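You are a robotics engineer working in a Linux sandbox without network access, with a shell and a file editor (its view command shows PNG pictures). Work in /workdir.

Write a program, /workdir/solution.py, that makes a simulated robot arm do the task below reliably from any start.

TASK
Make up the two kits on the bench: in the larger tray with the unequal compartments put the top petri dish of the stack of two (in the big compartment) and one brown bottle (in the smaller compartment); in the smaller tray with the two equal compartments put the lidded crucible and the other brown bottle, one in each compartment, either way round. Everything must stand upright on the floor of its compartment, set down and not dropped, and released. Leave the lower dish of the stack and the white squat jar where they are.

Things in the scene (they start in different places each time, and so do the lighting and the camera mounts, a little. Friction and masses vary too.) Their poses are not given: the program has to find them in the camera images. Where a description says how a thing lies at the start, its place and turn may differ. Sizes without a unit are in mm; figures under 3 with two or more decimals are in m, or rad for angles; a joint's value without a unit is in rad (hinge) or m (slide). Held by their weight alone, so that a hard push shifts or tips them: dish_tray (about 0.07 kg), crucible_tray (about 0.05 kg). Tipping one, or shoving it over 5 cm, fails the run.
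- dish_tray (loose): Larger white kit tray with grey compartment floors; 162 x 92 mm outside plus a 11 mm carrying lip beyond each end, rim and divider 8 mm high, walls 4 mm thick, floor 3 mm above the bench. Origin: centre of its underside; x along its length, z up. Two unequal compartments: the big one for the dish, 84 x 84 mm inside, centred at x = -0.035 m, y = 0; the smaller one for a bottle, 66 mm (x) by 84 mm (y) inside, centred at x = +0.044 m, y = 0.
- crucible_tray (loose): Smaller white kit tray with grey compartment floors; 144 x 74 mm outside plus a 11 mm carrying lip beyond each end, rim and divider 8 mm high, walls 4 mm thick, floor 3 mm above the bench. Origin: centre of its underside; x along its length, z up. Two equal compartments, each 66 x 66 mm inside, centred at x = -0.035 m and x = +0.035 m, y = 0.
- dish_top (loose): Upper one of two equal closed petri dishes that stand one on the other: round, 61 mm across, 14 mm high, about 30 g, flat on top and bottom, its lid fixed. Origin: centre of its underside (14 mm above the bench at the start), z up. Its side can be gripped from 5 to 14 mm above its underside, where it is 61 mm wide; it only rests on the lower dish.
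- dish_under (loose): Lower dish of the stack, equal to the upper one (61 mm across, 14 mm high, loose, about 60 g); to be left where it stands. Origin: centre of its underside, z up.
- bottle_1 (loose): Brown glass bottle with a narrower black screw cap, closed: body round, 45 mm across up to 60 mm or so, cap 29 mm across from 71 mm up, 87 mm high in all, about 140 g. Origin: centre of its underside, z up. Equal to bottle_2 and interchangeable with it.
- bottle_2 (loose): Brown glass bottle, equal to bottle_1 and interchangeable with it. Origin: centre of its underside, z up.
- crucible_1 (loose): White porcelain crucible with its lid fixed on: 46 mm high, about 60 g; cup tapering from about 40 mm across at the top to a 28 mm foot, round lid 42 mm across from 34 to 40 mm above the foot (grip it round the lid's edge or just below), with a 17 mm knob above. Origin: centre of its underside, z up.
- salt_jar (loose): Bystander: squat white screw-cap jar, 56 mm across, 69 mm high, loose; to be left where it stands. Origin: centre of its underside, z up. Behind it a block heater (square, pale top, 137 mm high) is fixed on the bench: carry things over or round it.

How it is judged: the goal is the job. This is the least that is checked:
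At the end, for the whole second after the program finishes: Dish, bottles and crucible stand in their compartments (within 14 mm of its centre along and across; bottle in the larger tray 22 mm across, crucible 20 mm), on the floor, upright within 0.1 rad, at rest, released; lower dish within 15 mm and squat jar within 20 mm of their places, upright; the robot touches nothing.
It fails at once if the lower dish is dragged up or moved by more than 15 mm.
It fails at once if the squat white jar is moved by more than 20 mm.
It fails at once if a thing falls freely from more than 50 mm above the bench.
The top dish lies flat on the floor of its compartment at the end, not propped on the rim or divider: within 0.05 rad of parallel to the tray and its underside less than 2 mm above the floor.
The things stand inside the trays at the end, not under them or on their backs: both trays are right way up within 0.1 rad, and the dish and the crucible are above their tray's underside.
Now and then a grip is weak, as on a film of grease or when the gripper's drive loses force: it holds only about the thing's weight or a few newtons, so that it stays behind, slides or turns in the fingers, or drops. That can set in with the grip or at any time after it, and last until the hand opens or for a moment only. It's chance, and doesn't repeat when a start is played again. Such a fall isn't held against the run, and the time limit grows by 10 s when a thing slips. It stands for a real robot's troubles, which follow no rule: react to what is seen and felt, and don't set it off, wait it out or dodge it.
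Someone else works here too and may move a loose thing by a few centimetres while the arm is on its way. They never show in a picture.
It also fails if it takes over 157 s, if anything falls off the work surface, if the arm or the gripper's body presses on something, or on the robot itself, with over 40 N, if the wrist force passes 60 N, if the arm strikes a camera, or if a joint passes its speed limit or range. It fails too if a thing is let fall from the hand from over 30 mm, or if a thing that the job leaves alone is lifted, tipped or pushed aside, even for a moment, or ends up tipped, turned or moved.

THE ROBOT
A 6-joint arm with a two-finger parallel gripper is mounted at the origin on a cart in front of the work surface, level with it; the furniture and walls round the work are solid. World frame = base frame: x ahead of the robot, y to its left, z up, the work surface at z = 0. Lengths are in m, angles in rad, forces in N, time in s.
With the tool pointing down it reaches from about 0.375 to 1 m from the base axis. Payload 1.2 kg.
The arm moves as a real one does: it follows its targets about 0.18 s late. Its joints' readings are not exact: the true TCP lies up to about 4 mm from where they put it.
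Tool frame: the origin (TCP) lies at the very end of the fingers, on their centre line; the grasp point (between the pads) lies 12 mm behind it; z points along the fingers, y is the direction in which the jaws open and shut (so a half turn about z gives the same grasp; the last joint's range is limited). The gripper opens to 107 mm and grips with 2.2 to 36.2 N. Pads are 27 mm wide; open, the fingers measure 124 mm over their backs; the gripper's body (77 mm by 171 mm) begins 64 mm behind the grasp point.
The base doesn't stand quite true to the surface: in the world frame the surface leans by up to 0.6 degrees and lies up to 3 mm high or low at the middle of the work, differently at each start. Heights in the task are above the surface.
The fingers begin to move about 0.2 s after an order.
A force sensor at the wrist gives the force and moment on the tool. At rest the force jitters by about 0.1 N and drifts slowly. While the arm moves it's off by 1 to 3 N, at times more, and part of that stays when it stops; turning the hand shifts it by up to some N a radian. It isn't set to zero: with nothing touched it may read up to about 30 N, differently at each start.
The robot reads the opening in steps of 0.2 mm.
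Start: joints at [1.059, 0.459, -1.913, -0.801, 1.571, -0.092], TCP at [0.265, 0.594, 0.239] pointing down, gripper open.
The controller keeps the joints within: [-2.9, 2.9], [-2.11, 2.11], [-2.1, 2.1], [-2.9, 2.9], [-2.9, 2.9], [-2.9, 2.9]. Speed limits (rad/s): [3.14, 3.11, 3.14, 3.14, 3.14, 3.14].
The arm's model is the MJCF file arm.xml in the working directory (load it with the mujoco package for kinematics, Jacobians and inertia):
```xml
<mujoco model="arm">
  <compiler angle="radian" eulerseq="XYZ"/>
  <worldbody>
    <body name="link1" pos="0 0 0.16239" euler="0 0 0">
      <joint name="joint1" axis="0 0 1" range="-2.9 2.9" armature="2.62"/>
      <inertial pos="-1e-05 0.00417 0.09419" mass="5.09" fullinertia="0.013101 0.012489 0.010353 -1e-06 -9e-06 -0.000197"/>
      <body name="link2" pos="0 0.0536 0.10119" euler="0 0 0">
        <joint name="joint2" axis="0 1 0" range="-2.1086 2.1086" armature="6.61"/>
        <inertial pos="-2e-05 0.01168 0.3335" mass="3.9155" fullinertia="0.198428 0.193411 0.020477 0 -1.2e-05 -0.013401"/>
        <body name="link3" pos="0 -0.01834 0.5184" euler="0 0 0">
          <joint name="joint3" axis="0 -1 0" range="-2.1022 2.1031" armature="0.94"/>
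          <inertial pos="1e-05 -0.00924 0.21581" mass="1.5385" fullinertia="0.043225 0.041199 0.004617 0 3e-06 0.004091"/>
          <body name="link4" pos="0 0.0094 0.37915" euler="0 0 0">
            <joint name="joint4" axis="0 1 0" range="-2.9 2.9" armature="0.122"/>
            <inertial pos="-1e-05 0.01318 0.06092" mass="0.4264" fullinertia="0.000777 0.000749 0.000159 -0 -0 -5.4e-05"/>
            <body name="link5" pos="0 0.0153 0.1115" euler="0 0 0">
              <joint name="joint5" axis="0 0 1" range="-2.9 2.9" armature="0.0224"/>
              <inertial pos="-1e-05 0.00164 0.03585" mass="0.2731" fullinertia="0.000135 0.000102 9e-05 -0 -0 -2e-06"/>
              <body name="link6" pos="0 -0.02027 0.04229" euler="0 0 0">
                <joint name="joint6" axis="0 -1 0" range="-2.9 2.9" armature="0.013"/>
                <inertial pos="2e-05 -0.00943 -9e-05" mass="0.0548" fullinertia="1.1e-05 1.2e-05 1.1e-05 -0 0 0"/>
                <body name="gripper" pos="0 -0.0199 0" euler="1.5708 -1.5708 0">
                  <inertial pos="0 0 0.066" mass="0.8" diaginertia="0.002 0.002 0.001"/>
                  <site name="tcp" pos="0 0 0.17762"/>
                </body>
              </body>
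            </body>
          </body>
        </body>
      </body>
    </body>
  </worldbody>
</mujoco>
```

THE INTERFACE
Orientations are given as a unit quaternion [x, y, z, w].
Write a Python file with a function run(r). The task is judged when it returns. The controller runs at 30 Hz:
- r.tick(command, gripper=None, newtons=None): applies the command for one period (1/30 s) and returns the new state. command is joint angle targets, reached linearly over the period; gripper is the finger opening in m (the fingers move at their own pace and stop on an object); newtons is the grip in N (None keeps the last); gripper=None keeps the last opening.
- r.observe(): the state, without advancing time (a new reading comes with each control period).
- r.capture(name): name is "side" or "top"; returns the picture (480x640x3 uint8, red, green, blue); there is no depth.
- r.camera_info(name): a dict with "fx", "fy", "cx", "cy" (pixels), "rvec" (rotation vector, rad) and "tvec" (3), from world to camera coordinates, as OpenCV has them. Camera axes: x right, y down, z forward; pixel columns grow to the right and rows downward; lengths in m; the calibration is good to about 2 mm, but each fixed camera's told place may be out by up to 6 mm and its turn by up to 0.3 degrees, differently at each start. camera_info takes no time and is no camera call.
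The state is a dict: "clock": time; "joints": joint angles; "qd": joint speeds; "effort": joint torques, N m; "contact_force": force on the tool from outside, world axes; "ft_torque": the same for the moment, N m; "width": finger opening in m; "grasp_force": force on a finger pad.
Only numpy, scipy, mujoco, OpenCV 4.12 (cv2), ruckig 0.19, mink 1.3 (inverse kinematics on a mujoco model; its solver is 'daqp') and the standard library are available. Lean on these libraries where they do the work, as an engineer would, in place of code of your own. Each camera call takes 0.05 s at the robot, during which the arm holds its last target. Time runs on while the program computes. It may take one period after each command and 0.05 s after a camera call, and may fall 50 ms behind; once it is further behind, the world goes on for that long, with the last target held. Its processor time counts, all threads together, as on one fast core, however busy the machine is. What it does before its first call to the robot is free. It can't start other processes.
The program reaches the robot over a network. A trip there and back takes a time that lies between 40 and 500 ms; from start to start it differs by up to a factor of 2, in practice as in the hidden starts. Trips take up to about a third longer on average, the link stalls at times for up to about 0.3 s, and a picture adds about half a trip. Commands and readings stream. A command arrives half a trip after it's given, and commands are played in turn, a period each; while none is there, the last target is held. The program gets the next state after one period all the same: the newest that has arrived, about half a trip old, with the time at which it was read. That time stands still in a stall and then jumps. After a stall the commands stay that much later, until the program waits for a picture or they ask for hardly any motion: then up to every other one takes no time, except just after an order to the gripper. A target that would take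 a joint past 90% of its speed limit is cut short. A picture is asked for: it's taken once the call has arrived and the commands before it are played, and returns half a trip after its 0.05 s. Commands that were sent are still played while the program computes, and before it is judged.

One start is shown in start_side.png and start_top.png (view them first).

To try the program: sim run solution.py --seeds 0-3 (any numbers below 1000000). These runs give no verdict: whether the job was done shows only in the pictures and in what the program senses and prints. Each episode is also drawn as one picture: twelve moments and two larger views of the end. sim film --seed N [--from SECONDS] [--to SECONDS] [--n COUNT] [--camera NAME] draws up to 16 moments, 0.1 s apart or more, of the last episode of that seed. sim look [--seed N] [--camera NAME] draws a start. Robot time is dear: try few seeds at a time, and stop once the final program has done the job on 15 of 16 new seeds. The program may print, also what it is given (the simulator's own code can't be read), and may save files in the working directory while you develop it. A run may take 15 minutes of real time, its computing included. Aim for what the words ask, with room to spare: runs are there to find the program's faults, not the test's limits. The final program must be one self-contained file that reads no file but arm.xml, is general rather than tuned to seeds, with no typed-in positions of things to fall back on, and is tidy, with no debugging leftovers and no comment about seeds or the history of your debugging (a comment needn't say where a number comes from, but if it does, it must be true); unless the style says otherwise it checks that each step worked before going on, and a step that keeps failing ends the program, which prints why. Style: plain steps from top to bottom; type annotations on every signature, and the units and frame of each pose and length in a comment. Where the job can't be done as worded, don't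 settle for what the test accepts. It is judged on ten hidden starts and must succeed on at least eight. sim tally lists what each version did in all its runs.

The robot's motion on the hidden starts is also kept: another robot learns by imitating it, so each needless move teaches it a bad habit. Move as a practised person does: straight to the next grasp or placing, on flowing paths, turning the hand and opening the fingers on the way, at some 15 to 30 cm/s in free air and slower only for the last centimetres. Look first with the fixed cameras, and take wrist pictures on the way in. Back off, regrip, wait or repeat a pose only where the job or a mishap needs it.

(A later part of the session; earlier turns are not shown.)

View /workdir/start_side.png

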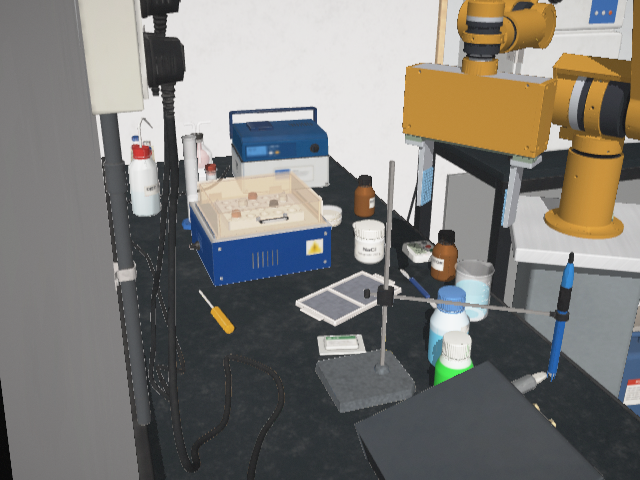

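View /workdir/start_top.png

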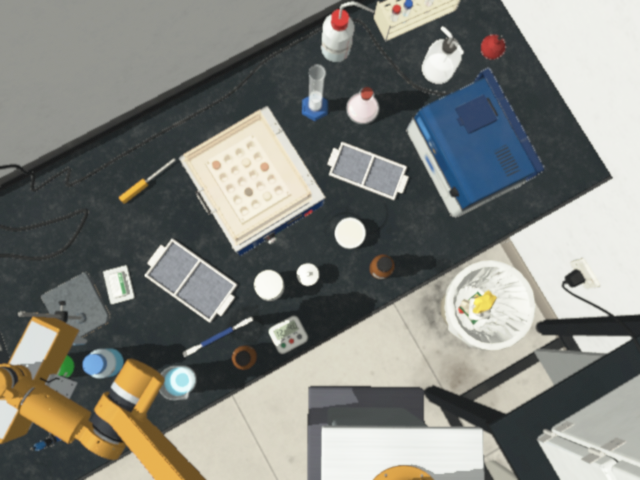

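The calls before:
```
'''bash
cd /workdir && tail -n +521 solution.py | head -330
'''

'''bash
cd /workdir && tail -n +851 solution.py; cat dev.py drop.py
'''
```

```text
    for disc, _ in search(picture, guess, 0.45, np.zeros(1), 5):
        as_jar = replace(disc, kind=JAR, base=0.0)
        as_jar.pose = np.append(picture.camera.unproject(picture.camera.project(disc.mark), as_jar.mark[2])[:2], 0.0)
        (disc, dish_fit), (as_jar, jar_fit) = fit(picture, disc), fit(picture, as_jar)
        inside = picture.camera.project(disc.solid(drum(0.02, DISH.height, DISH.height)))
        column, row = np.round(inside).astype(int).T
        if max(dish_fit, jar_fit) > POOR_FIT and np.ptp(picture.rgb[row, column], axis=1).mean() < 35:
            discs.append((max(dish_fit, jar_fit), disc, as_jar))
    if len(discs) < 2:
        raise StepFailed("the top picture does not show both the dishes and the jar")
    first, second = sorted(discs, key=lambda entry: -entry[0])[:2]
    if excess_width(picture, first[1]) < excess_width(picture, second[1]):
        first, second = second, first
    return first[1], second[2]


def excess_width(picture: Picture, disc: Thing) -> float:
    """By how many pixels a white disc's radius exceeds the expected one, measured where no wall shows."""
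    camera = picture.camera
    rim = camera.outline(disc.solid(drum(disc.kind.radius, disc.kind.height, disc.kind.height, 64)))
    wall = camera.project(disc.mark - [0, 0, 0.05]) - camera.project(disc.mark)
    found, offsets = picture.edges(rim[rim.normals @ wall < 0.15 * np.linalg.norm(wall) + 0.2], "white", 2.5)
    return float(robust_step(np.column_stack([found.normals, np.ones(len(found))]), offsets, 1e-3 * np.eye(3))[0][2])


def find_clutter(picture: Picture, things: list[Thing]) -> list[tuple[Array, bool]]:
    """Outlines (pixels) of whatever else stands on the bench in a top picture, and whether each is pale."""
    solids = [thing.bulk() for thing in things]
    rgb = cv2.GaussianBlur(picture.rgb, (3, 3), 0).astype(int)
    column, row = np.round(picture.camera.project(np.concatenate(solids))).astype(int).T
    bench = np.median([level for level in rgb[row, column].mean(axis=1) if level < 100])
    unknown = ~picture.hidden & ~picture.camera.cover(solids, 2)
    pale = rgb.min(axis=2) > bench + 45
    coloured = ~pale & (np.ptp(rgb, axis=2) > 30) & (rgb.mean(axis=2) > bench + 5)
    disc = cv2.getStructuringElement(cv2.MORPH_ELLIPSE, (9, 9))
    blobs = []
    for is_pale, mask in ((True, pale), (False, coloured)):
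        mask = cv2.morphologyEx((mask & unknown).astype(np.uint8), cv2.MORPH_CLOSE, np.ones((3, 3), np.uint8))
        # Thick and thin parts are kept apart, so that a tool lying against an instrument does not swell its outline.
        thick = mask & cv2.dilate(cv2.morphologyEx(mask, cv2.MORPH_OPEN, disc), np.ones((3, 3), np.uint8))
        thin = cv2.morphologyEx(mask - thick, cv2.MORPH_OPEN, np.ones((2, 2), np.uint8))
        for part in (thick, thin):
            for contour in cv2.findContours(part, cv2.RETR_EXTERNAL, cv2.CHAIN_APPROX_SIMPLE)[0]:
                left, top, width, height = cv2.boundingRect(contour)
                at_border = min(left, top, PICTURE_SIZE[1] - left - width, PICTURE_SIZE[0] - top - height) == 0
                if cv2.contourArea(contour) > 6 and not at_border:  # the floor and the walls reach the border
                    blobs.append((cv2.convexHull(contour)[:, 0].astype(float), is_pale))
    return blobs


class Scene:
    """Where everything is, kept up to date from the pictures."""

    LARGE = 0.012  # m^2; clutter that covers more is an instrument: the heater if its top is pale
    INSTRUMENT_HEIGHT = 0.17  # m, taken for another instrument
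    SMALL_HEIGHT = 0.022  # m, taken for small clutter; the hand keeps away from it anyway if it can

    def __init__(self, top: Picture, side: Picture) -> None:
        self.top, self.side = top.camera, side.camera
        self.dish_tray = find_best(top, DISH_TRAY, 1)[0]
        self.crucible_tray = find_best(top, CRUCIBLE_TRAY, 1)[0]
        self.bottles = find_best(top, BOTTLE, 2)
        self.crucible = find_best(top, CRUCIBLE, 1)[0]
        self.dish, self.jar = tell_dish_from_jar(top)
        self.lower_dish = replace(self.dish, pose=self.dish.pose.copy(), base=0.0)
        self.trays = [self.dish_tray, self.crucible_tray]
        self.things = [*self.trays, *self.bottles, self.crucible, self.dish, self.lower_dish, self.jar]
        self.orient_dish_tray(top)
        self.clutter = find_clutter(top, self.things)
        self.stack_whole = True  # until the hand takes the top dish, the lower one is where that is
        self.news = False  # whether something was seen to move
        self.just_seen: set[Thing] = set()  # in the last picture
        self.plane = np.zeros(3)  # [a, b, c] of the bench surface z = a x + b y + c
        # The first side picture shows the bench's height best: the arm neither hides nor shades anything.
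        self.first_side = side
        self.first_things = [replace(thing, pose=thing.pose.copy()) for thing in self.things
                             if thing is not self.lower_dish]
        heaters = [np.array([[x, y, z] for x, y in footprint for z in (0.0, height)])
                   for footprint, height in self.footprints() if height == HEATER_HEIGHT]
        if not heaters:
            raise StepFailed("the top picture does not show the block heater")
        side.hidden = self.side.cover(heaters, 3)
        self.recalibrate([])

    def orient_dish_tray(self, picture: Picture) -> None:
        """Give the dish tray the half turn that puts its off-centre divider on the white line."""
        (centre, half_length, _), _ = DISH_TRAY.compartments
        divider = lattice((centre + half_length + 0.002, -0.03, 0.008), (0, 0.03, 0), (1, 13, 1))
        levels = [map_coordinates(picture.channels["white"], self.top.project(self.dish_tray.solid(line)).T[::-1],
                                  order=1).mean() for line in (divider, divider * [-1, 1, 1])]
        if levels[1] > levels[0]:
            self.dish_tray.pose[2] += np.pi

    def ground(self, points: Array) -> Array:
        """World z (m) of the bench under points."""
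        return points[..., :2] @ self.plane[:2] + self.plane[2]

    def over_bench(self, poses: Array) -> Array:
        """Which hand poses are over the part of the bench on which things were seen to stand."""
        corners = np.concatenate([thing.bulk()[:, :2] for thing in self.first_things + self.things])
        hull = cv2.convexHull(corners.astype(np.float32))
        return np.array([cv2.pointPolygonTest(hull, (x, y), True) > 0.01 for x, y in poses[:, :2].tolist()])

    def footprints(self) -> list[tuple[Array, float]]:
        """Points round each piece of clutter (m, world x and y), and its height (m)."""
        result = []
        for blob, pale in self.clutter:
            flat = self.top.unproject(blob, 0.0)[:, :2]
            if cv2.contourArea(flat.astype(np.float32)) < self.LARGE:
                result.append((flat, self.SMALL_HEIGHT))
            else:  # what shows of an instrument are its upper faces, at heights that are only roughly known
                height = HEATER_HEIGHT if pale else self.INSTRUMENT_HEIGHT
                result.append((np.concatenate([self.top.unproject(blob, z)[:, :2] for z in (0.6 * height, height)]), height))
        return result

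    def recalibrate(self, pictures: list[Picture], *tool: Array) -> None:
        """Correct the cameras by the still hand at a tool pose, then the bench's height and all that was seen."""
        things = self.things + self.first_things
        pixels = [self.top.project(thing.mark) for thing in things]
        for picture in pictures:
            calibrate(picture, *tool, from_above=picture.camera is self.top)
        for again in (True, False):
            for thing, pixel in zip(things, pixels):
                thing.ground = float(self.ground(thing.pose))
                if thing.seen:
                    thing.pose[:2] = self.top.unproject(pixel, thing.mark[2])[:2]
            if again and self.top.calibrated and self.side.calibrated:
                self.plane = bench_plane(self.first_side, self.first_things)

    def hidden_for(self, thing: Thing, hidden: Array) -> Array:
        """The mask of what is hidden in the top picture, with the things added that hide this one or blend with it."""
        solids = [other.bulk() for other in self.things if not other.lost and other.distance(thing) < 0.13
                  and other.base + other.kind.height > thing.base + thing.kind.height + 0.005]
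        if thing is self.dish and not self.stack_whole:
            solids.append(self.lower_dish.solid())
        return hidden | self.top.cover(solids, 0) if solids else hidden

    def update(self, picture: Picture, held: Thing | None) -> None:
        """Follow every thing that shows in a top picture."""
        arm = picture.hidden
        self.just_seen.clear()
        for thing in self.things:
            if thing is held or thing is self.lower_dish:
                continue
            picture.hidden = self.hidden_for(thing, arm)
            if not thing.lost:
                share = visible_share(outline_from_above(self.top, thing), picture.hidden)
                if share < ENOUGH_IN_VIEW:
                    continue
                found, quality = fit(picture, thing)
                if quality > GOOD_FIT:
                    self.put(thing, found.pose, seen=True)
                    continue
            found = self.find_again(picture, thing)
            if found is None and thing is self.dish and thing.lost and thing.distance(self.lower_dish) < 0.1:
                picture.hidden = arm  # no second dish shows, so it may have stayed squarely on the lower one
                found, quality = fit(picture, replace(thing, pose=self.lower_dish.pose, base=DISH.height))
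                found = found if quality > 0.35 else None
            if found is not None:
                if thing.seen and thing.distance(found) > 0.004:
                    print(f"the {thing.kind.name} has moved by {thing.distance(found) * 1000:.0f} mm")
                    self.news = True
                self.put(thing, found.pose, seen=True)
            elif not thing.lost and quality < POOR_FIT and (share > 0.5 or thing.kind.compartments):
                thing.lost = True
        picture.hidden = arm

    def take_news(self) -> bool:
        """Whether something was seen to have moved since this was last asked."""
        news, self.news = self.news, False
        return news

    def find_again(self, picture: Picture, thing: Thing) -> Thing | None:
        """A thing that is not where it was, if it shows nearby and is not one of the others."""
        yaws = thing.pose[2] + (np.arange(-3, 4) * 0.1 if thing.kind.compartments else np.zeros(1))
        others = [other for other in self.things if other not in (thing, self.lower_dish) and not other.lost
                  and bool(other.kind.compartments) == bool(thing.kind.compartments)]
        for found, quality in search(picture, thing, 0.25 if thing.lost else 0.07, yaws, 6 if thing.lost else 3):
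            if (quality > 0.75 and visible_share(outline_from_above(self.top, found), picture.hidden) > ENOUGH_IN_VIEW
                    and all(found.distance(other) > 0.03 for other in others)):
                return found
        return None

    def put(self, thing: Thing, pose: Array, seen: bool) -> None:
        """Note a thing's pose [x, y, yaw], and from that what it stands on."""
        thing.pose, thing.ground, thing.seen, thing.lost = pose, float(self.ground(pose)), seen, False
        if seen:
            self.just_seen.add(thing)
        if thing is self.dish and self.stack_whole:
            self.lower_dish.pose = pose.copy()
        if thing is self.dish and self.lower_dish.covers(pose):
            thing.base = DISH.height
        elif not thing.kind.compartments:
            thing.base = TRAY_FLOOR if any(tray.covers(pose) for tray in self.trays) else 0.0


# ---------------------------------------------------------------- planning

PERIOD = 1 / 30  # s
TRAVEL_SPEED = 0.26  # m/s
UP_SPEED = 0.15  # m/s
DOWN_SPEED = 0.11  # m/s
TOUCH_SPEED = 0.008  # m/s
TURN_SPEED = 1.4  # rad/s
BLEND_TICKS = 15  # periods over which a corner is rounded
SIDE_MARGIN = 0.012  # m, kept beside things on the way
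TOP_MARGIN = 0.018  # m, kept above them
CARRY_HEIGHT = 0.035  # m, of a carried thing's underside above the bench: low, so that a slip does little harm
WIDE_OPEN = 0.104  # m
SMALL_DETOUR = 0.06  # m that a way may grow by, for a look at its goal
LARGE_DETOUR = 0.25  # m, if the work cannot go on without that look


@dataclass(frozen=True)
class Slot:
    """One compartment of a tray."""

    tray: Thing
    index: int

    def centre(self) -> Array:
        """Middle of its floor (m, world frame)."""
        return self.tray.solid(np.array([[self.tray.kind.compartments[self.index][0], 0.0, TRAY_FLOOR]]))[0]

    def holds(self, thing: Thing) -> bool:
        """Whether a thing stands well inside it."""
        centre, *half = self.tray.kind.compartments[self.index]
        play = np.minimum(np.array(half) - thing.kind.radius, 0.012) - 0.0015
        return not thing.lost and bool(np.all(np.abs(self.tray.local(thing.pose) - [centre, 0.0]) < play))


@dataclass
class Grasp:
    """How the hand takes a thing and sets it down."""

    pick_heading: float  # rad
    place_heading: float  # rad
    lean: float  # rad
    opening: float  # m, of the jaws on the way down
    hang: float  # m from the TCP down to the thing's underside


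class HeightMap:
    """Heights (m above the bench) of what is in the hand's way, widened by a margin (m)."""

    CELL = 0.002  # m
    EXTENT = 1.0  # m from the base, ahead and to each side

    def __init__(self, scene: Scene, margin: float, without: list[Thing],
                 small_clutter: float = Scene.SMALL_HEIGHT) -> None:
        self.scene = scene
        areas = [(max(height, small_clutter), footprint) for footprint, height in scene.footprints()]
        for thing in scene.things:
            if thing not in without:
                areas.append((thing.base + (BOTTLE_SHOULDER if thing.kind is BOTTLE else thing.kind.height), thing.bulk()))
                if thing.kind is BOTTLE:
                    areas.append((thing.base + BOTTLE.height, thing.solid(BOTTLE_CAP)))
        self.grid = np.zeros((int(2 * self.EXTENT / self.CELL), int(self.EXTENT / self.CELL)), np.uint8)  # mm
        for height, area in sorted(areas, key=lambda pair: pair[0]):
            hull = cv2.convexHull(self.cells(area))
            cv2.fillConvexPoly(self.grid, hull, round(height * 1000))
            cv2.polylines(self.grid, [hull], True, round(height * 1000), max(1, round(2 * margin / self.CELL)))

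    def cells(self, points: Array) -> Array:
        """Column and row of points (m, world frame)."""
        return np.round((points[..., :2] + [0.0, self.EXTENT]) / self.CELL).astype(np.int32)

    def overlap(self, poses: Array, hand: Array, load: Array) -> Array:
        """For each hand pose, how far (m) it would have to rise to be clear; negative if it is clear.

        hand: points in the tool frame; load: points of a held thing, from the TCP along the world's axes.
        """
        rotations, positions = hand_frame(poses)
        points = np.concatenate([hand @ rotations.transpose(0, 2, 1), np.broadcast_to(load, (len(poses), *load.shape))],
                                axis=1) + positions[:, None]
        cells = self.cells(points).clip(0, np.array(self.grid.shape[::-1]) - 1)
        return (self.grid[cells[..., 1], cells[..., 0]] / 1000 + self.scene.ground(points) - points[..., 2]).max(axis=1)


def hand_points(*openings: float) -> Array:
    """Points on the underside of the hand (m, tool frame), with the fingers at each of the openings (m)."""
    body = lattice((-0.023, -0.086, -FINGER_LENGTH), (0.023, 0.086, 0), (3, 10, 1))
    bracket = lattice((*HAND_BRACKET[0, :2], -FINGER_LENGTH), (*HAND_BRACKET[-1, :2], 0), (2, 3, 1))
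    return np.concatenate([body, bracket, *(finger for opening in openings for finger in finger_boxes(opening))])


def load_points(thing: Thing | None) -> Array:
    """Points round a held thing's underside (m, from the TCP along the world's axes)."""
    if thing is None:
        return np.zeros((0, 3))
    return drum(thing.kind.radius, -thing.kind.grip_height, 0.0, 12)[:12]


def pick_pose(thing: Thing, grasp: Grasp) -> Array:
    """Hand pose for taking a thing."""
    return np.array([*thing.pose[:2], thing.underside + grasp.hang, grasp.pick_heading, grasp.lean])


def place_pose(slot: Slot, grasp: Grasp) -> Array:
    """Hand pose with the held thing on the floor of its compartment."""
    return np.array([*(slot.centre() + [0, 0, grasp.hang]), grasp.place_heading, grasp.lean])


def raised(pose: Array, rise: float) -> Array:
    """The hand pose moved up by rise (m)."""
    return pose + [0, 0, rise, 0, 0]


def crowding(scene: Scene, poses: Array, hand: Array, without: list[Thing]) -> Array:
    """A cost for each hand pose that grows as the hand comes close to things; infinite if it would touch."""
    cost = np.zeros(len(poses))
    for margin, price, small_clutter in ((0.003, np.inf, Scene.SMALL_HEIGHT), (0.009, 4.0, Scene.SMALL_HEIGHT),
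                                         (0.016, 1.0, Scene.SMALL_HEIGHT), (0.025, 0.3, Scene.SMALL_HEIGHT),
                                         (0.008, 0.8, HEATER_HEIGHT)):
        overlap = HeightMap(scene, margin, without, small_clutter).overlap(poses, hand, load_points(None))
        cost += np.where(overlap > -min(margin, 0.006), price, 0.0)
    return cost


def choose_grasp(scene: Scene, model: Model, thing: Thing, slot: Slot, heading_now: float,
                 taken: Grasp | None = None) -> Grasp | None:
    """The grasp with room at both ends and the least turning. If taken, only the setting down is chosen anew."""
    kind = thing.kind
    turns = np.arange(-14, 15) * 0.19  # rad, from the direction away from the base
    leans = [taken.lean] if taken else sorted({sign * lean for lean in kind.leans for sign in (1, -1)})
    openings = (WIDE_OPEN, kind.grip_width + 0.024)
    ends = []
    for foot, widths in ((np.array([*thing.pose[:2], thing.underside]), openings), (slot.centre(), (kind.release,))):
        headings = np.arctan2(foot[1], foot[0]) + turns
        poses = np.array([[*foot[:2], foot[2] + kind.grip_height, heading, lean] for lean in leans for heading in headings])
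```

```text
        under = [other for other in (scene.lower_dish, *scene.trays) if other.covers(foot)]
        costs = [crowding(scene, poses, hand_points(width), [thing, *under]) for width in widths]
        ends.append((poses.reshape(len(leans), -1, 5), np.stack(costs, axis=-1).reshape(len(leans), -1, len(widths))))
    (picks, pick_cost), (places, place_cost) = ends
    if taken:
        picks, pick_cost = pick_pose(thing, taken)[None, None], np.zeros((1, 1, 1))
    pick_cost = pick_cost + np.array([0.0, 0.9])[:pick_cost.shape[2]]
    cost = (pick_cost.min(axis=2) + 0.4 * np.abs(picks[..., 3] - heading_now))[:, :, None] + place_cost[:, None, :, 0]
    cost += 0.4 * np.abs(picks[:, :, None, 3] - places[:, None, :, 3]) + 0.15 * np.abs(turns)
    cost += ((4.0 if kind is DISH else 1.0) * np.abs(leans))[:, None, None]
    while np.isfinite(cost.min()):
        lean, pick, place = np.unravel_index(cost.argmin(), cost.shape)
        if any(model.reach(raised(places[lean, place], rise)) is None for rise in (0.036 if taken else 0.065, 0.0)):
            cost[lean, :, place] = np.inf
        elif not taken and any(model.reach(raised(picks[lean, pick], rise)) is None for rise in (0.0, 0.055)):
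            cost[lean, pick] = np.inf
        else:
            return Grasp(picks[lean, pick, 3], places[lean, place, 3], leans[lean],
                         openings[pick_cost[lean, pick].argmin()], taken.hang if taken else kind.grip_height)
    return None


def upper_hull(heights: Array) -> Array:
    """The lowest line without a dip that passes over evenly spaced heights."""
    corners = [0]
    while corners[-1] < len(heights) - 1:
        ahead = np.arange(corners[-1] + 1, len(heights))
        corners.append(ahead[np.argmax((heights[ahead] - heights[corners[-1]]) / (ahead - corners[-1]))])
    return np.interp(np.arange(len(heights)), corners, heights[corners])


def away_enough(poses: Array) -> Array:
    """Which hand poses of a way are far enough from its start, if it is long enough, for the fingers to open."""
    distances = np.linalg.norm(poses[:, :2] - poses[0, :2], axis=1)
    return distances >= np.clip(distances[-1] - 0.07, 0.0, 0.05)


def arch(heights: HeightMap, model: Model, start: Array, goal: Array, openings: tuple[float, float],
         held: Thing | None) -> Array | None:
    """Hand poses from over the start to over the goal: the short way, round or over what stands between.

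    openings: of the jaws (m) at the start and at the goal. None if every way leads out of reach.
    """
    scene, load = heights.scene, load_points(held)
    hand_at_start, hand = hand_points(openings[0]), hand_points(*openings)
    along = np.linspace(0, 1, 33)
    sideways = np.array([start[1] - goal[1], goal[0] - start[0], 0, 0, 0])
    bends = [(0.0, 0.0), *itertools.product((-0.24, -0.16, -0.08, 0.08, 0.16, 0.24), (-0.8, 0.0, 0.8))]
    ways = np.array([start + np.outer(along, goal - start)
                     + np.outer(4 * bulge * along * (1 - along) * (1 + skew * (1 - 2 * along)), sideways)
                     for bulge, skew in bends])
    if held:  # a carried thing may drop, so it takes no bend beyond the bench
        safe = scene.over_bench(ways[:, 4:-4:4].reshape(-1, 5)).reshape(len(ways), -1).all(axis=1)
        ways = ways[safe | (np.arange(len(ways)) == 0)]
    options = []
    for poses in ways:
        needed = poses[:, 2] + TOP_MARGIN + np.where(away_enough(poses), heights.overlap(poses, hand, load),
                                                     heights.overlap(poses, hand_at_start, load))
        if held:
            needed = np.maximum(needed, scene.ground(poses) + held.kind.grip_height + CARRY_HEIGHT)
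        poses[:, 2] = upper_hull(np.maximum(needed, poses[:, 2]))
        length = np.linalg.norm(np.diff(np.vstack([start, poses, goal])[:, :3], axis=0), axis=1).sum()
        options.append((length + (1.5 if held else 0.2) * poses[:, 2].mean(), poses))
    for _, poses in sorted(options, key=lambda pair: pair[0]):
        if all(model.reach(pose) is not None for pose in poses[[0, 8, 16, 24, 32]]):
            return poses
    return None


def flowing(corners: Array, durations: Array, blend: int = BLEND_TICKS) -> Array:
    """One sample a period along straight legs of the given durations (s), with the corners rounded."""
    times = np.concatenate([[0.0], np.cumsum(durations + 1e-6)])
    ticks = np.arange(-(blend // 2), times[-1] / PERIOD + blend // 2 + 1) * PERIOD
    legs = np.column_stack([np.interp(ticks, times, column) for column in corners.T])
    window = np.hanning(blend + 2)[1:-1]
    return convolve1d(legs, window / window.sum(), axis=0, mode="nearest")[1:]


def leg_durations(poses: Array) -> Array:
    """Time (s) for each leg between hand poses."""
    legs = np.diff(poses, axis=0)
    upright = np.hypot(legs[:, 0], legs[:, 1]) < 1e-6
    speeds = np.where(upright, np.where(legs[:, 2] > 0, UP_SPEED, DOWN_SPEED), TRAVEL_SPEED)
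    return np.maximum(np.linalg.norm(legs[:, :3], axis=1) / speeds, np.abs(legs[:, 3:]).max(axis=1) / TURN_SPEED)


def choose_view(heights: HeightMap, model: Model, way: Array, targets: list[Thing], held: Thing | None,
                opening: float, detour: float | None = None, plate: bool = False) -> Array | None:
    """A hand pose from which the top camera sees the targets, on or near a way and close to its end.

    opening: of the jaws (m). detour: how much longer (m) the way may get; None if the hand need not go on
    to its end. plate: whether the plate on the hand must show too.
    """
    scene, start, end = heights.scene, way[0], way[-1]
    ring = np.array([end + [radius * np.cos(a), radius * np.sin(a), 0, 0, 0]
                     for radius in (0.06, 0.1, 0.15, 0.22, 0.3) for a in np.arange(12) * np.pi / 6])
    ring[:, 3] += np.arctan2(ring[:, 1], ring[:, 0]) - np.arctan2(end[1], end[0])
    rise = (heights.overlap(ring, hand_points(opening), load_points(held)) + TOP_MARGIN).clip(0)
    ring[:, 2] += rise
    to_start, to_end = (np.linalg.norm((ring - pose)[:, :3], axis=1) for pose in (start, end))
    extra = to_start + rise
    if detour is not None:
        extra += to_end - np.linalg.norm((end - start)[:3])
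        extra[extra > detour] = np.inf
    if held:
        extra[~scene.over_bench(ring)] = np.inf
    views = np.vstack([way[::2], ring])
    costs = np.append(np.linalg.norm((way[::2] - end)[:, :3], axis=1), to_end + 0.05 + 2 * extra)
    outlines = [(outline_from_above(scene.top, target), scene.hidden_for(target, np.zeros(PICTURE_SIZE, bool)),
                 0.3 if target.kind.compartments else 0.55) for target in targets]
    for view in views[np.argsort(costs)][:np.isfinite(costs).sum()]:
        joints = model.reach(view)
        if joints is None:
            continue
        arm = scene.top.cover(model.arm_solids(joints), 3)
        hidden = arm | scene.top.cover(model.hand_solids(joints, opening) + held_solids(held, view), 3)
        if any(visible_share(outline, hidden | others) < least * visible_share(outline, others)
               for outline, others, least in outlines):
            continue
        rotation, position = hand_frame(view)
        if not plate or visible_share(scene.top.outline(HAND_PLATE @ rotation.T + position), arm) > 0.25:
            return view
    return None


def held_solids(held: Thing | None, pose: Array) -> list[Array]:
    """The solid round a held thing (m, world frame) at a hand pose, if there is one."""
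    if held is None:
        return []
    return [drum(held.kind.radius, 0.0, held.kind.height, 12) + pose[:3] - [0, 0, held.kind.grip_height]]


# ---------------------------------------------------------------- the robot at work

GRIP_FORCE = 12.0  # N
FIRM_GRIP = 8.0  # N that a pad must feel
BUMP_FORCE = 10.0  # N of sudden change at the wrist
TOUCH_FORCE = 0.8  # N of rise while creeping down
EARLY_TOUCH_FORCE = 4.0  # N of rise before that, as when the thing has slid down in the fingers
TRIES = 5  # for each thing


class Worker:
    """The robot, with what it knows of the scene and what it holds."""

    def __init__(self, robot: Any) -> None:
        self.robot = robot
        self.model = Model()
        self.state = robot.observe()
        self.joints = np.array(self.state["joints"])  # last targets
        self.pose: Array | None = None  # last target hand pose, once the wrist is turned over
        self.opening = WIDE_OPEN  # m, last ordered
        self.held: Thing | None = None
        self.held_width = 0.0  # m, of the jaws on it
        self.grasp: Grasp | None = None
        self.forces = deque([self.state["contact_force"]], maxlen=15)  # N, of the last half second
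        self.cameras = {name: Camera(robot.camera_info(name)) for name in ("top", "side")}
        top, side = self.picture("top"), self.picture("side")
        for picture in (top, side):  # far from the work and with the wrist the other way round: a first guess only
            calibrate(picture, *self.model.tool(self.joints), from_above=picture is top)
            picture.camera.doubt_again()
        top.hidden |= top.camera.cover(self.model.hand_solids(self.joints, self.state["width"]), 8)
        self.scene = Scene(top, side)

    # ---- sensing

    def picture(self, name: str) -> Picture:
        """Take a picture, and mark what the robot hides in it."""
        camera, rgb = self.cameras[name], self.robot.capture(name)
        self.state = self.robot.observe()
        solids = self.model.arm_solids(self.state["joints"]) if name == "top" else []
        return Picture(camera, rgb, camera.cover(solids))

    def look(self, still: bool = False, side: bool = False) -> None:
        """Bring the scene up to date. A hand that stands still also corrects the top camera, and if asked the side one."""
        top = self.picture("top")
        joints = self.state["joints"]
        if still:
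            self.scene.recalibrate([top, self.picture("side")] if side else [top], *self.model.tool(joints))
        hand = self.model.hand_solids(joints, self.state["width"]) + held_solids(self.held, self.pose)
        top.hidden = top.hidden | self.scene.top.cover(hand, 3)
        self.scene.update(top, self.held)

    def felt_pose(self) -> Array:
        """The last target hand pose, with the position that the joints read."""
        return np.concatenate([self.model.tool(self.state["joints"])[1], self.pose[3:]])

    def forget_forces(self) -> None:
        """Take the present wrist force as the one with nothing touched."""
        self.forces.extend([self.state["contact_force"]] * self.forces.maxlen)

    def check_hand(self) -> None:
        """Raise a Mishap if the hand has run into something or lost what it held."""
        if self.held and self.state["width"] < self.held_width - 0.005:
            raise Mishap(f"the {self.held.kind.name} slipped")
        push = self.forces[-1] - self.forces[0]
        if np.linalg.norm(push) > BUMP_FORCE:
            felt = self.felt_pose()
            for pose in flowing(np.array([felt, felt + [*(0.015 * push / np.linalg.norm(push)), 0, 0]]), np.array([0.15]), 5):
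                self.step(pose)  # give way to it
            raise Mishap("the hand ran into something")

    # ---- moving

    def tick(self, joints: Array, opening: float | None = None) -> None:
        """Send joint targets, and perhaps a new opening (m), for one period."""
        self.joints = joints
        if opening is None or opening == self.opening:
            self.state = self.robot.tick(joints)
        else:
            self.opening = opening
            self.state = self.robot.tick(joints, gripper=opening, newtons=GRIP_FORCE)
        self.forces.append(self.state["contact_force"])

    def step(self, pose: Array, opening: float | None = None) -> None:
        """Send a hand pose for one period."""
        self.pose = pose
        self.tick(self.model.solve(pose, self.joints), opening)

    def wait(self, done: Callable[[], bool], seconds: float) -> bool:
        """Hold still until done, for at most so many seconds."""
        for _ in range(round(seconds / PERIOD)):
            if done():
                return True
            self.tick(self.joints)
        return done()

    def pause(self, seconds: float) -> None:
        """Hold still for so many seconds."""
        self.wait(lambda: False, seconds)

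    def settle(self) -> None:
        """Hold still until the arm has caught up with its target."""
        self.wait(lambda: np.linalg.norm((self.felt_pose() - self.pose)[:3]) < 0.001, 1.0)

    def follow(self, corners: Array, opening: float | None = None) -> None:
        """Move from the present pose through the corners, going over to an opening (m) on the way."""
        corners = np.vstack([self.pose, corners])
        poses = flowing(corners, leg_durations(corners))
        risen = poses[:, 2] > corners[1, 2] - 0.008
        for pose, clear in zip(poses, away_enough(poses) & np.maximum.accumulate(risen)):
            self.step(pose, opening if clear else None)
            self.check_hand()

    def height_map(self, margin: float = SIDE_MARGIN) -> HeightMap:
        """What is in the way just now, widened by a margin (m)."""
        return HeightMap(self.scene, margin, [self.held])

    def way_to(self, goal: Array, opening: float | None = None, start: Array | None = None) -> Array:
        """Hand poses from over the start, or else the present pose, to over the goal, reached with an opening (m)."""
        start = self.pose if start is None else start
        now = self.held_width if self.held else self.opening
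        for margin in (SIDE_MARGIN, SIDE_MARGIN / 3):
            way = arch(self.height_map(margin), self.model, start, goal, (now, opening or now), self.held)
            if way is not None:
                return way
        raise NoRoom("there is no clear way within the arm's reach")

    def turn_wrist_over(self, goal: Array, target: Thing, opening: float) -> None:
        """Go from the start to a view of the first target, turning the wrist over on the way, and look."""
        start = self.model.tool(self.joints)[1]
        lead_in = np.array([*(0.3 * start[:2] + 0.7 * goal[:2]), HEATER_HEIGHT + TOP_MARGIN, *goal[3:]])
        way = self.way_to(raised(goal, 0.015), opening, lead_in)
        blind = not self.scene.top.calibrated
        view = choose_view(self.height_map(), self.model, way, [target], None, opening,
                           LARGE_DETOUR if blind else SMALL_DETOUR, plate=blind)
        view = way[0] if view is None else view
        wrist = self.model.reach(view)[3:]
        # The hand lies level halfway, so the path (TCP, then wrist joints) arches over the glassware.
        corners = np.array([[*start, *self.joints[3:]],
                            [*(start[:2] + view[:2]) / 2, start[2] + 0.06, *(self.joints[3:] + wrist) / 2],
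                            [*(0.08 * start[:2] + 0.92 * view[:2]), view[2] + 0.05, *(0.04 * self.joints[3:] + 0.96 * wrist)],
                            [*view[:3], *wrist]])
< truncated lines 274-287 >
... - way[0])[:2]) < 0.06):
            return  # no picture would tell much more than the last
        self.follow(self.way_to(view, opening), opening)
        self.look()

    def go_and_look(self, targets: list[Thing], around: float = 0.0) -> None:
        """Take the hand out of the camera's way and look at the targets, and if asked a radius (m) round the first."""
        heights = self.height_map()
        opening = self.held_width if self.held else self.opening or WIDE_OPEN  # shut, empty fingers open on the way
        over = self.way_to(self.pose, opening)[:1]
        wanted = [targets, targets[:1]]
        if around:  # the lost thing may stand anywhere near, so pass above its height
            over[0, 2] = max(over[0, 2], targets[0].ground + targets[0].kind.height + TRAY_FLOOR + TOP_MARGIN)
            wanted.insert(0, [targets[0], *(replace(targets[0], pose=targets[0].pose + [x, y, 0])
                                            for x, y, _ in drum(around, 0.0, 0.0, 6)[:6])])
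        views = (choose_view(heights, self.model, over, some, self.held, opening) for some in wanted)
        view = next((view for view in views if view is not None), None)
        if view is None:
            raise StepFailed(f"the arm cannot get out of the way of the {targets[0].kind.name}")
        self.follow(self.way_to(view, opening, over[0]), None if self.held else opening)
        self.look()
        self.forces.append(self.state["contact_force"])
        self.check_hand()

    # ---- the steps of the job

    def plan(self, thing: Thing, slot: Slot) -> None:
        """Choose how to hold a thing or, if it is held already, how to turn it for setting down."""
        heading = np.arctan2(thing.pose[1], thing.pose[0]) if self.pose is None else self.pose[3]
        taken = replace(self.grasp, pick_heading=heading) if self.held else None
        grasp = choose_grasp(self.scene, self.model, thing, slot, heading, taken)
        if grasp is None:
            raise NoRoom(f"the hand has no room for the {thing.kind.name}")
        self.grasp = grasp

    def pick(self, thing: Thing, slot: Slot) -> None:
        """Go to a thing and grip it."""
        self.plan(thing, slot)
        clear = thing.kind.height - thing.kind.grip_height + TOP_MARGIN  # m; the fingers come straight down from here
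        approach = self.turn_wrist_over if self.pose is None else self.look_on_the_way
        approach(raised(pick_pose(thing, self.grasp), clear), thing, self.grasp.opening)
        if thing.lost:
            raise Mishap(f"the {thing.kind.name} is no longer where it was")
        if self.scene.take_news():
            self.plan(thing, slot)
        goal = pick_pose(thing, self.grasp)
        self.follow(np.vstack([self.way_to(raised(goal, clear), self.grasp.opening), goal]), self.grasp.opening)
        self.grip(thing)

    def grip(self, thing: Thing) -> None:
        """Close the jaws on a thing, looking round meanwhile, and check that they hold it firmly."""
        self.step(self.pose, 0.0)
        self.pause(0.15)
        self.held = thing
        self.look(still=True, side=thing.kind is BOTTLE)
        self.wait(lambda: self.state["grasp_force"] > FIRM_GRIP or self.state["width"] < 0.005, 0.6)
        if abs(self.state["width"] - thing.kind.grip_width) < 0.003 and self.state["grasp_force"] < FIRM_GRIP:
            print(f"the grip on the {thing.kind.name} feels weak; gripping again")
            self.open_fingers(thing.kind.release)
            self.step(self.pose, 0.0)
            self.wait(lambda: self.state["grasp_force"] > FIRM_GRIP, 1.5)
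        self.held_width = self.state["width"]
        if abs(self.held_width - thing.kind.grip_width) > 0.003:
            self.held = None
            raise Mishap(f"the jaws closed to {self.held_width * 1000:.0f} mm on the {thing.kind.name}")
        thing.seen = False
        self.grasp.hang = self.pose[2] - thing.underside  # the pictures just taken may have refined the bench's height
        self.scene.stack_whole &= thing is not self.scene.dish

    def open_fingers(self, opening: float) -> None:
        """Order an opening (m) and wait for it."""
        self.step(self.pose, opening)
        if not self.wait(lambda: self.state["width"] > opening - 0.003, 2.0):
            raise StepFailed("the fingers do not open")

    def place(self, thing: Thing, slot: Slot) -> None:
        """Carry the held thing to its compartment, set it down and let it go."""
        self.look_on_the_way(place_pose(slot, self.grasp), slot.tray)
        if slot.tray.lost:
            self.go_and_look([slot.tray], 0.03)
        if slot.tray.lost:
            raise NoRoom(f"the {slot.tray.kind.name} is not where it was")
        if self.scene.take_news():
            self.plan(thing, slot)
        goal = place_pose(slot, self.grasp)
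        self.set_down(self.way_to(goal), goal)
        self.let_go()

    def set_down(self, way: Array, goal: Array) -> None:
        """Follow a way, then come down to the goal pose, slowly at the last, until the held thing is felt to stand."""
        near, beyond = 0.005, 0.002  # m above and below the goal
        corners = np.vstack([self.pose, way, raised(goal, near), raised(goal, -beyond)])
        durations = leg_durations(corners)
        durations[-1] = (near + beyond) / TOUCH_SPEED
        poses = flowing(corners, durations)
        for pose in np.vstack([poses, np.tile(poses[-1], (8, 1))]):
            self.step(pose)
            felt = self.felt_pose()
            upward = [force[2] for force in self.forces]
            push = np.mean(upward[-2:]) - np.median(upward[-9:])
            creeping = felt[2] < goal[2] + near - 0.001
            if np.linalg.norm((felt - goal)[:2]) < 0.004 and push > (TOUCH_FORCE if creeping else EARLY_TOUCH_FORCE):
                self.pose = np.array([*pose[:2], felt[2], *pose[3:]])
                return
            self.check_hand()
        print(f"the floor was not felt under the {self.held.kind.name}; a picture will show whether it stands")

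    def let_go(self) -> None:
        """Open the fingers a little, looking round meanwhile."""
        thing = self.held
        self.step(self.pose, thing.kind.release)
        self.pause(0.15)
        self.look(still=True)
        self.open_fingers(thing.kind.release)
        self.held = None
        self.forget_forces()
        self.scene.put(thing, np.array([*self.pose[:2], 0.0]), seen=False)

    def recover(self, thing: Thing) -> None:
        """After a mishap: get clear with what is still held; otherwise free the hand and note that the thing is lost."""
        where = self.felt_pose()
        self.pause(0.3)
        self.forget_forces()
        if self.held and self.state["width"] > 0.01:
            self.held_width = self.state["width"]
            self.follow(raised(self.pose, 0.02)[None])
            self.look()
            return
        if self.held:
            self.held = None
            self.scene.put(thing, np.array([*where[:2], 0.0]), seen=False)
        elif self.opening == 0.0 and self.state["width"] > 0.005:  # shut on something, though not as meant
            self.open_fingers(min(self.state["width"] + 0.015, WIDE_OPEN))
        thing.lost = True


def assign_slots(scene: Scene) -> dict[Thing, Slot]:
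    """Which thing goes where, in the order of work: the tall bottles first, which makes room for the low grips."""
    far, near = sorted((Slot(scene.crucible_tray, index) for index in (0, 1)),
                       key=lambda slot: -np.linalg.norm(slot.centre()[:2]))
    # The arm starts on the left, so the left bottle goes first, to the left tray.
    bottles = sorted(scene.bottles, key=lambda bottle: -bottle.pose[1])
    slots = sorted((Slot(scene.dish_tray, 1), far), key=lambda slot: -slot.tray.pose[1])
    return {**dict(zip(bottles, slots)), scene.crucible: near, scene.dish: Slot(scene.dish_tray, 0)}


def make_kits(worker: Worker) -> None:
    """Put each thing in its compartment, until the pictures show them all there."""
    slots = assign_slots(worker.scene)
    tries: Counter[Thing] = Counter()
    looks: Counter[Thing] = Counter()
    while True:
        waiting = [thing for thing, slot in slots.items() if not slot.holds(thing)]
        unseen = [thing for thing in slots if not thing.seen]
        if not worker.held and not waiting and not unseen:
            return
        thing = worker.held or (waiting or unseen)[0]
        name = thing.kind.name
        try:
            if not worker.held and (thing.lost or not waiting):
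                if looks[thing] >= TRIES:
                    raise StepFailed(f"the {name} is not seen standing anywhere; it may have fallen over")
                around = 0.04 * (looks[thing] + thing.lost * max(tries[thing], 1))  # more room after each failure
                worker.go_and_look([thing] if thing.lost else unseen, around)
                looks[thing] += 1
                continue
            if tries[thing] == TRIES:
                raise StepFailed(f"the {name} is not in its compartment after {TRIES} tries")
            tries[thing] += 1
            looks[thing] = 0
            if not worker.held:
                worker.pick(thing, slots[thing])
            worker.place(thing, slots[thing])
        except Mishap as mishap:
            print(mishap)
            looks[thing] += thing.lost
            worker.recover(thing)
        except NoRoom as reason:
            print(reason)
            looks[thing] += 1
            slots[thing] = slots.pop(thing)  # the others first: that may make room


def run(r: Any) -> None:
    """Do the job, or say why not."""
    try:
        make_kits(Worker(r))
        print("both kits are made up")
    except StepFailed as failure:
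        print(f"giving up: {failure}")
import sys,os,time,pickle,builtins,traceback
import numpy as np
sys.path.insert(0,os.getcwd())
import solution as S
np.set_printoptions(precision=4,suppress=True,linewidth=200)
class P:
    def __init__(s,r): s.r=r;s.log=[];s.pics=[];s.t=0;s.ev=[]
    def tick(s,q,gripper=None,newtons=None):
        st=s.r.tick(q,gripper=gripper,newtons=newtons);s.t=st['clock'];s.log.append((np.array(q),st,gripper));return st
    def observe(s): return s.r.observe()
    def camera_info(s,n): return s.r.camera_info(n)
    def capture(s,n):
        im=s.r.capture(n);st=s.r.observe();s.t=st['clock'];s.pics.append((n,im,st,s.r.camera_info(n),len(s.log)));return im
def run(r):
    p=P(r)
    def pr(*a): builtins.print(f'{p.t:5.1f}',*a);p.ev.append((p.t,' '.join(map(str,a))))
    S.print=pr
    W=S.Worker
    def hook(name,fn):
        o=getattr(W,name)
        def w(self,*a,**k):
            x=o(self,*a,**k);fn(self,x,*a,**k);return x
        setattr(W,name,w)
    hook('pick',lambda w,g,t,s:pr('picked',t.kind.name,w.pose,'w',round(w.state['width'],4),'open',w.grasp.opening))
    hook('set_down',lambda w,x,way,goal:pr('  down dz mm',round((w.pose[2]-goal[2])*1e3,1),'peak z',way[:,2].max().round(3),goal))
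    cv=S.choose_view
    def cv2_(h,model,way,tg,held,op,detour=None,plate=False):
        v=cv(h,model,way,tg,held,op,detour,plate)
        if detour: pr('  view',tg[0].kind.name,None if v is None else (round(float(np.linalg.norm(v[:3]-[*tg[0].pose[:2],0])),2),'on' if (way==v).all(1).any() else 'DETOUR %.2f'%(np.linalg.norm(v[:2]-way[0,:2])+np.linalg.norm(v[:2]-way[-1,:2])-np.linalg.norm(way[0,:2]-way[-1,:2]))))
        return v
    S.choose_view=cv2_
    try:
        w=W(p);sc=w.scene
        try: S.make_kits(w);pr('DONE')
        except S.StepFailed as e: pr('FAILED',e)
        pr('plane',sc.plane*1e3,'final',[(t.kind.name,((s.tray.local(t.pose)-[s.tray.kind.compartments[s.index][0],0])*1e3).round(1).tolist()) for t in (*sc.bottles,sc.crucible,sc.dish) for s in [S.Slot(tr,i) for tr in sc.trays for i in(0,1)] if s.holds(t)])
    except Exception: builtins.print(traceback.format_exc()[-900:])
    finally:
        g=[(l[1]['clock'],l[1]['grasp_force']) for l in p.log if 0.5<l[1]['grasp_force']<10];builtins.print('weak',[(round(a,1),round(b,1)) for a,b in g[::10]])
        n=f"{p.pics[0][3]['tvec'][0]:.5f}";builtins.print('log',n)
        pickle.dump((p.log,p.pics,p.ev),open(f'data/r{n}.pkl','wb'))
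import sys,os,time,pickle,builtins,traceback
import numpy as np
sys.path.insert(0,os.getcwd())
import solution as S
np.set_printoptions(precision=4,suppress=True,linewidth=200)
class P:
    def __init__(s,r): s.r=r;s.log=[];s.pics=[];s.t=0;s.ev=[]
    def tick(s,q,gripper=None,newtons=None):
        w=getattr(s,'w',None)
        if w and w.held and not w.held.seen and w.held.kind.name not in s.done and w.opening==0:
            s.n+=1
            if s.n==s.when: gripper=w.held_width+.004;builtins.print('FORCED DROP',s.t,w.pose)
            if s.n==s.when+5: gripper=0.;s.done.add(w.held.kind.name);s.n=0
        st=s.r.tick(q,gripper=gripper,newtons=newtons);s.t=st['clock'];s.log.append((np.array(q),st,gripper));return st
    def observe(s): return s.r.observe()
    def camera_info(s,n): return s.r.camera_info(n)
    def capture(s,n):
        im=s.r.capture(n);st=s.r.observe();s.t=st['clock'];s.pics.append((n,im,st,s.r.camera_info(n),len(s.log)));return im
def run(r):
    p=P(r)
    def pr(*a): builtins.print(f'{p.t:5.1f}',*a);p.ev.append((p.t,' '.join(map(str,a))))
    S.print=pr
    W=S.Worker
    def hook(name,fn):
        o=getattr(W,name)
        def w(self,*a,**k):
            x=o(self,*a,**k);fn(self,x,*a,**k);return x
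        setattr(W,name,w)
    hook('pick',lambda w,g,t,s:pr('picked',t.kind.name,w.pose,'w',round(w.state['width'],4),'open',w.grasp.opening))
    hook('set_down',lambda w,x,way,goal:pr('  down dz mm',round((w.pose[2]-goal[2])*1e3,1),'peak z',way[:,2].max().round(3),goal))
    cv=S.choose_view
    def cv2_(h,model,way,tg,held,op,detour=None,plate=False):
        v=cv(h,model,way,tg,held,op,detour,plate)
        if detour: pr('  view',tg[0].kind.name,None if v is None else (round(float(np.linalg.norm(v[:3]-[*tg[0].pose[:2],0])),2),'on' if (way==v).all(1).any() else 'DETOUR %.2f'%(np.linalg.norm(v[:2]-way[0,:2])+np.linalg.norm(v[:2]-way[-1,:2])-np.linalg.norm(way[0,:2]-way[-1,:2]))))
        return v
    S.choose_view=cv2_
    try:
        S.CARRY_HEIGHT=.027;p.done=set();p.n=0;p.when=17;w=W(p);p.w=w;sc=w.scene
        try: S.make_kits(w);pr('DONE')
        except S.StepFailed as e: pr('FAILED',e)
        pr('plane',sc.plane*1e3,'final',[(t.kind.name,((s.tray.local(t.pose)-[s.tray.kind.compartments[s.index][0],0])*1e3).round(1).tolist()) for t in (*sc.bottles,sc.crucible,sc.dish) for s in [S.Slot(tr,i) for tr in sc.trays for i in(0,1)] if s.holds(t)])
    except Exception: builtins.print(traceback.format_exc()[-900:])
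    finally:
        g=[(l[1]['clock'],l[1]['grasp_force']) for l in p.log if 0.5<l[1]['grasp_force']<10];builtins.print('weak',[(round(a,1),round(b,1)) for a,b in g[::10]])
        n=f"{p.pics[0][3]['tvec'][0]:.5f}";builtins.print('log',n)
        pickle.dump((p.log,p.pics,p.ev),open(f'data/x{n}.pkl','wb'))
```

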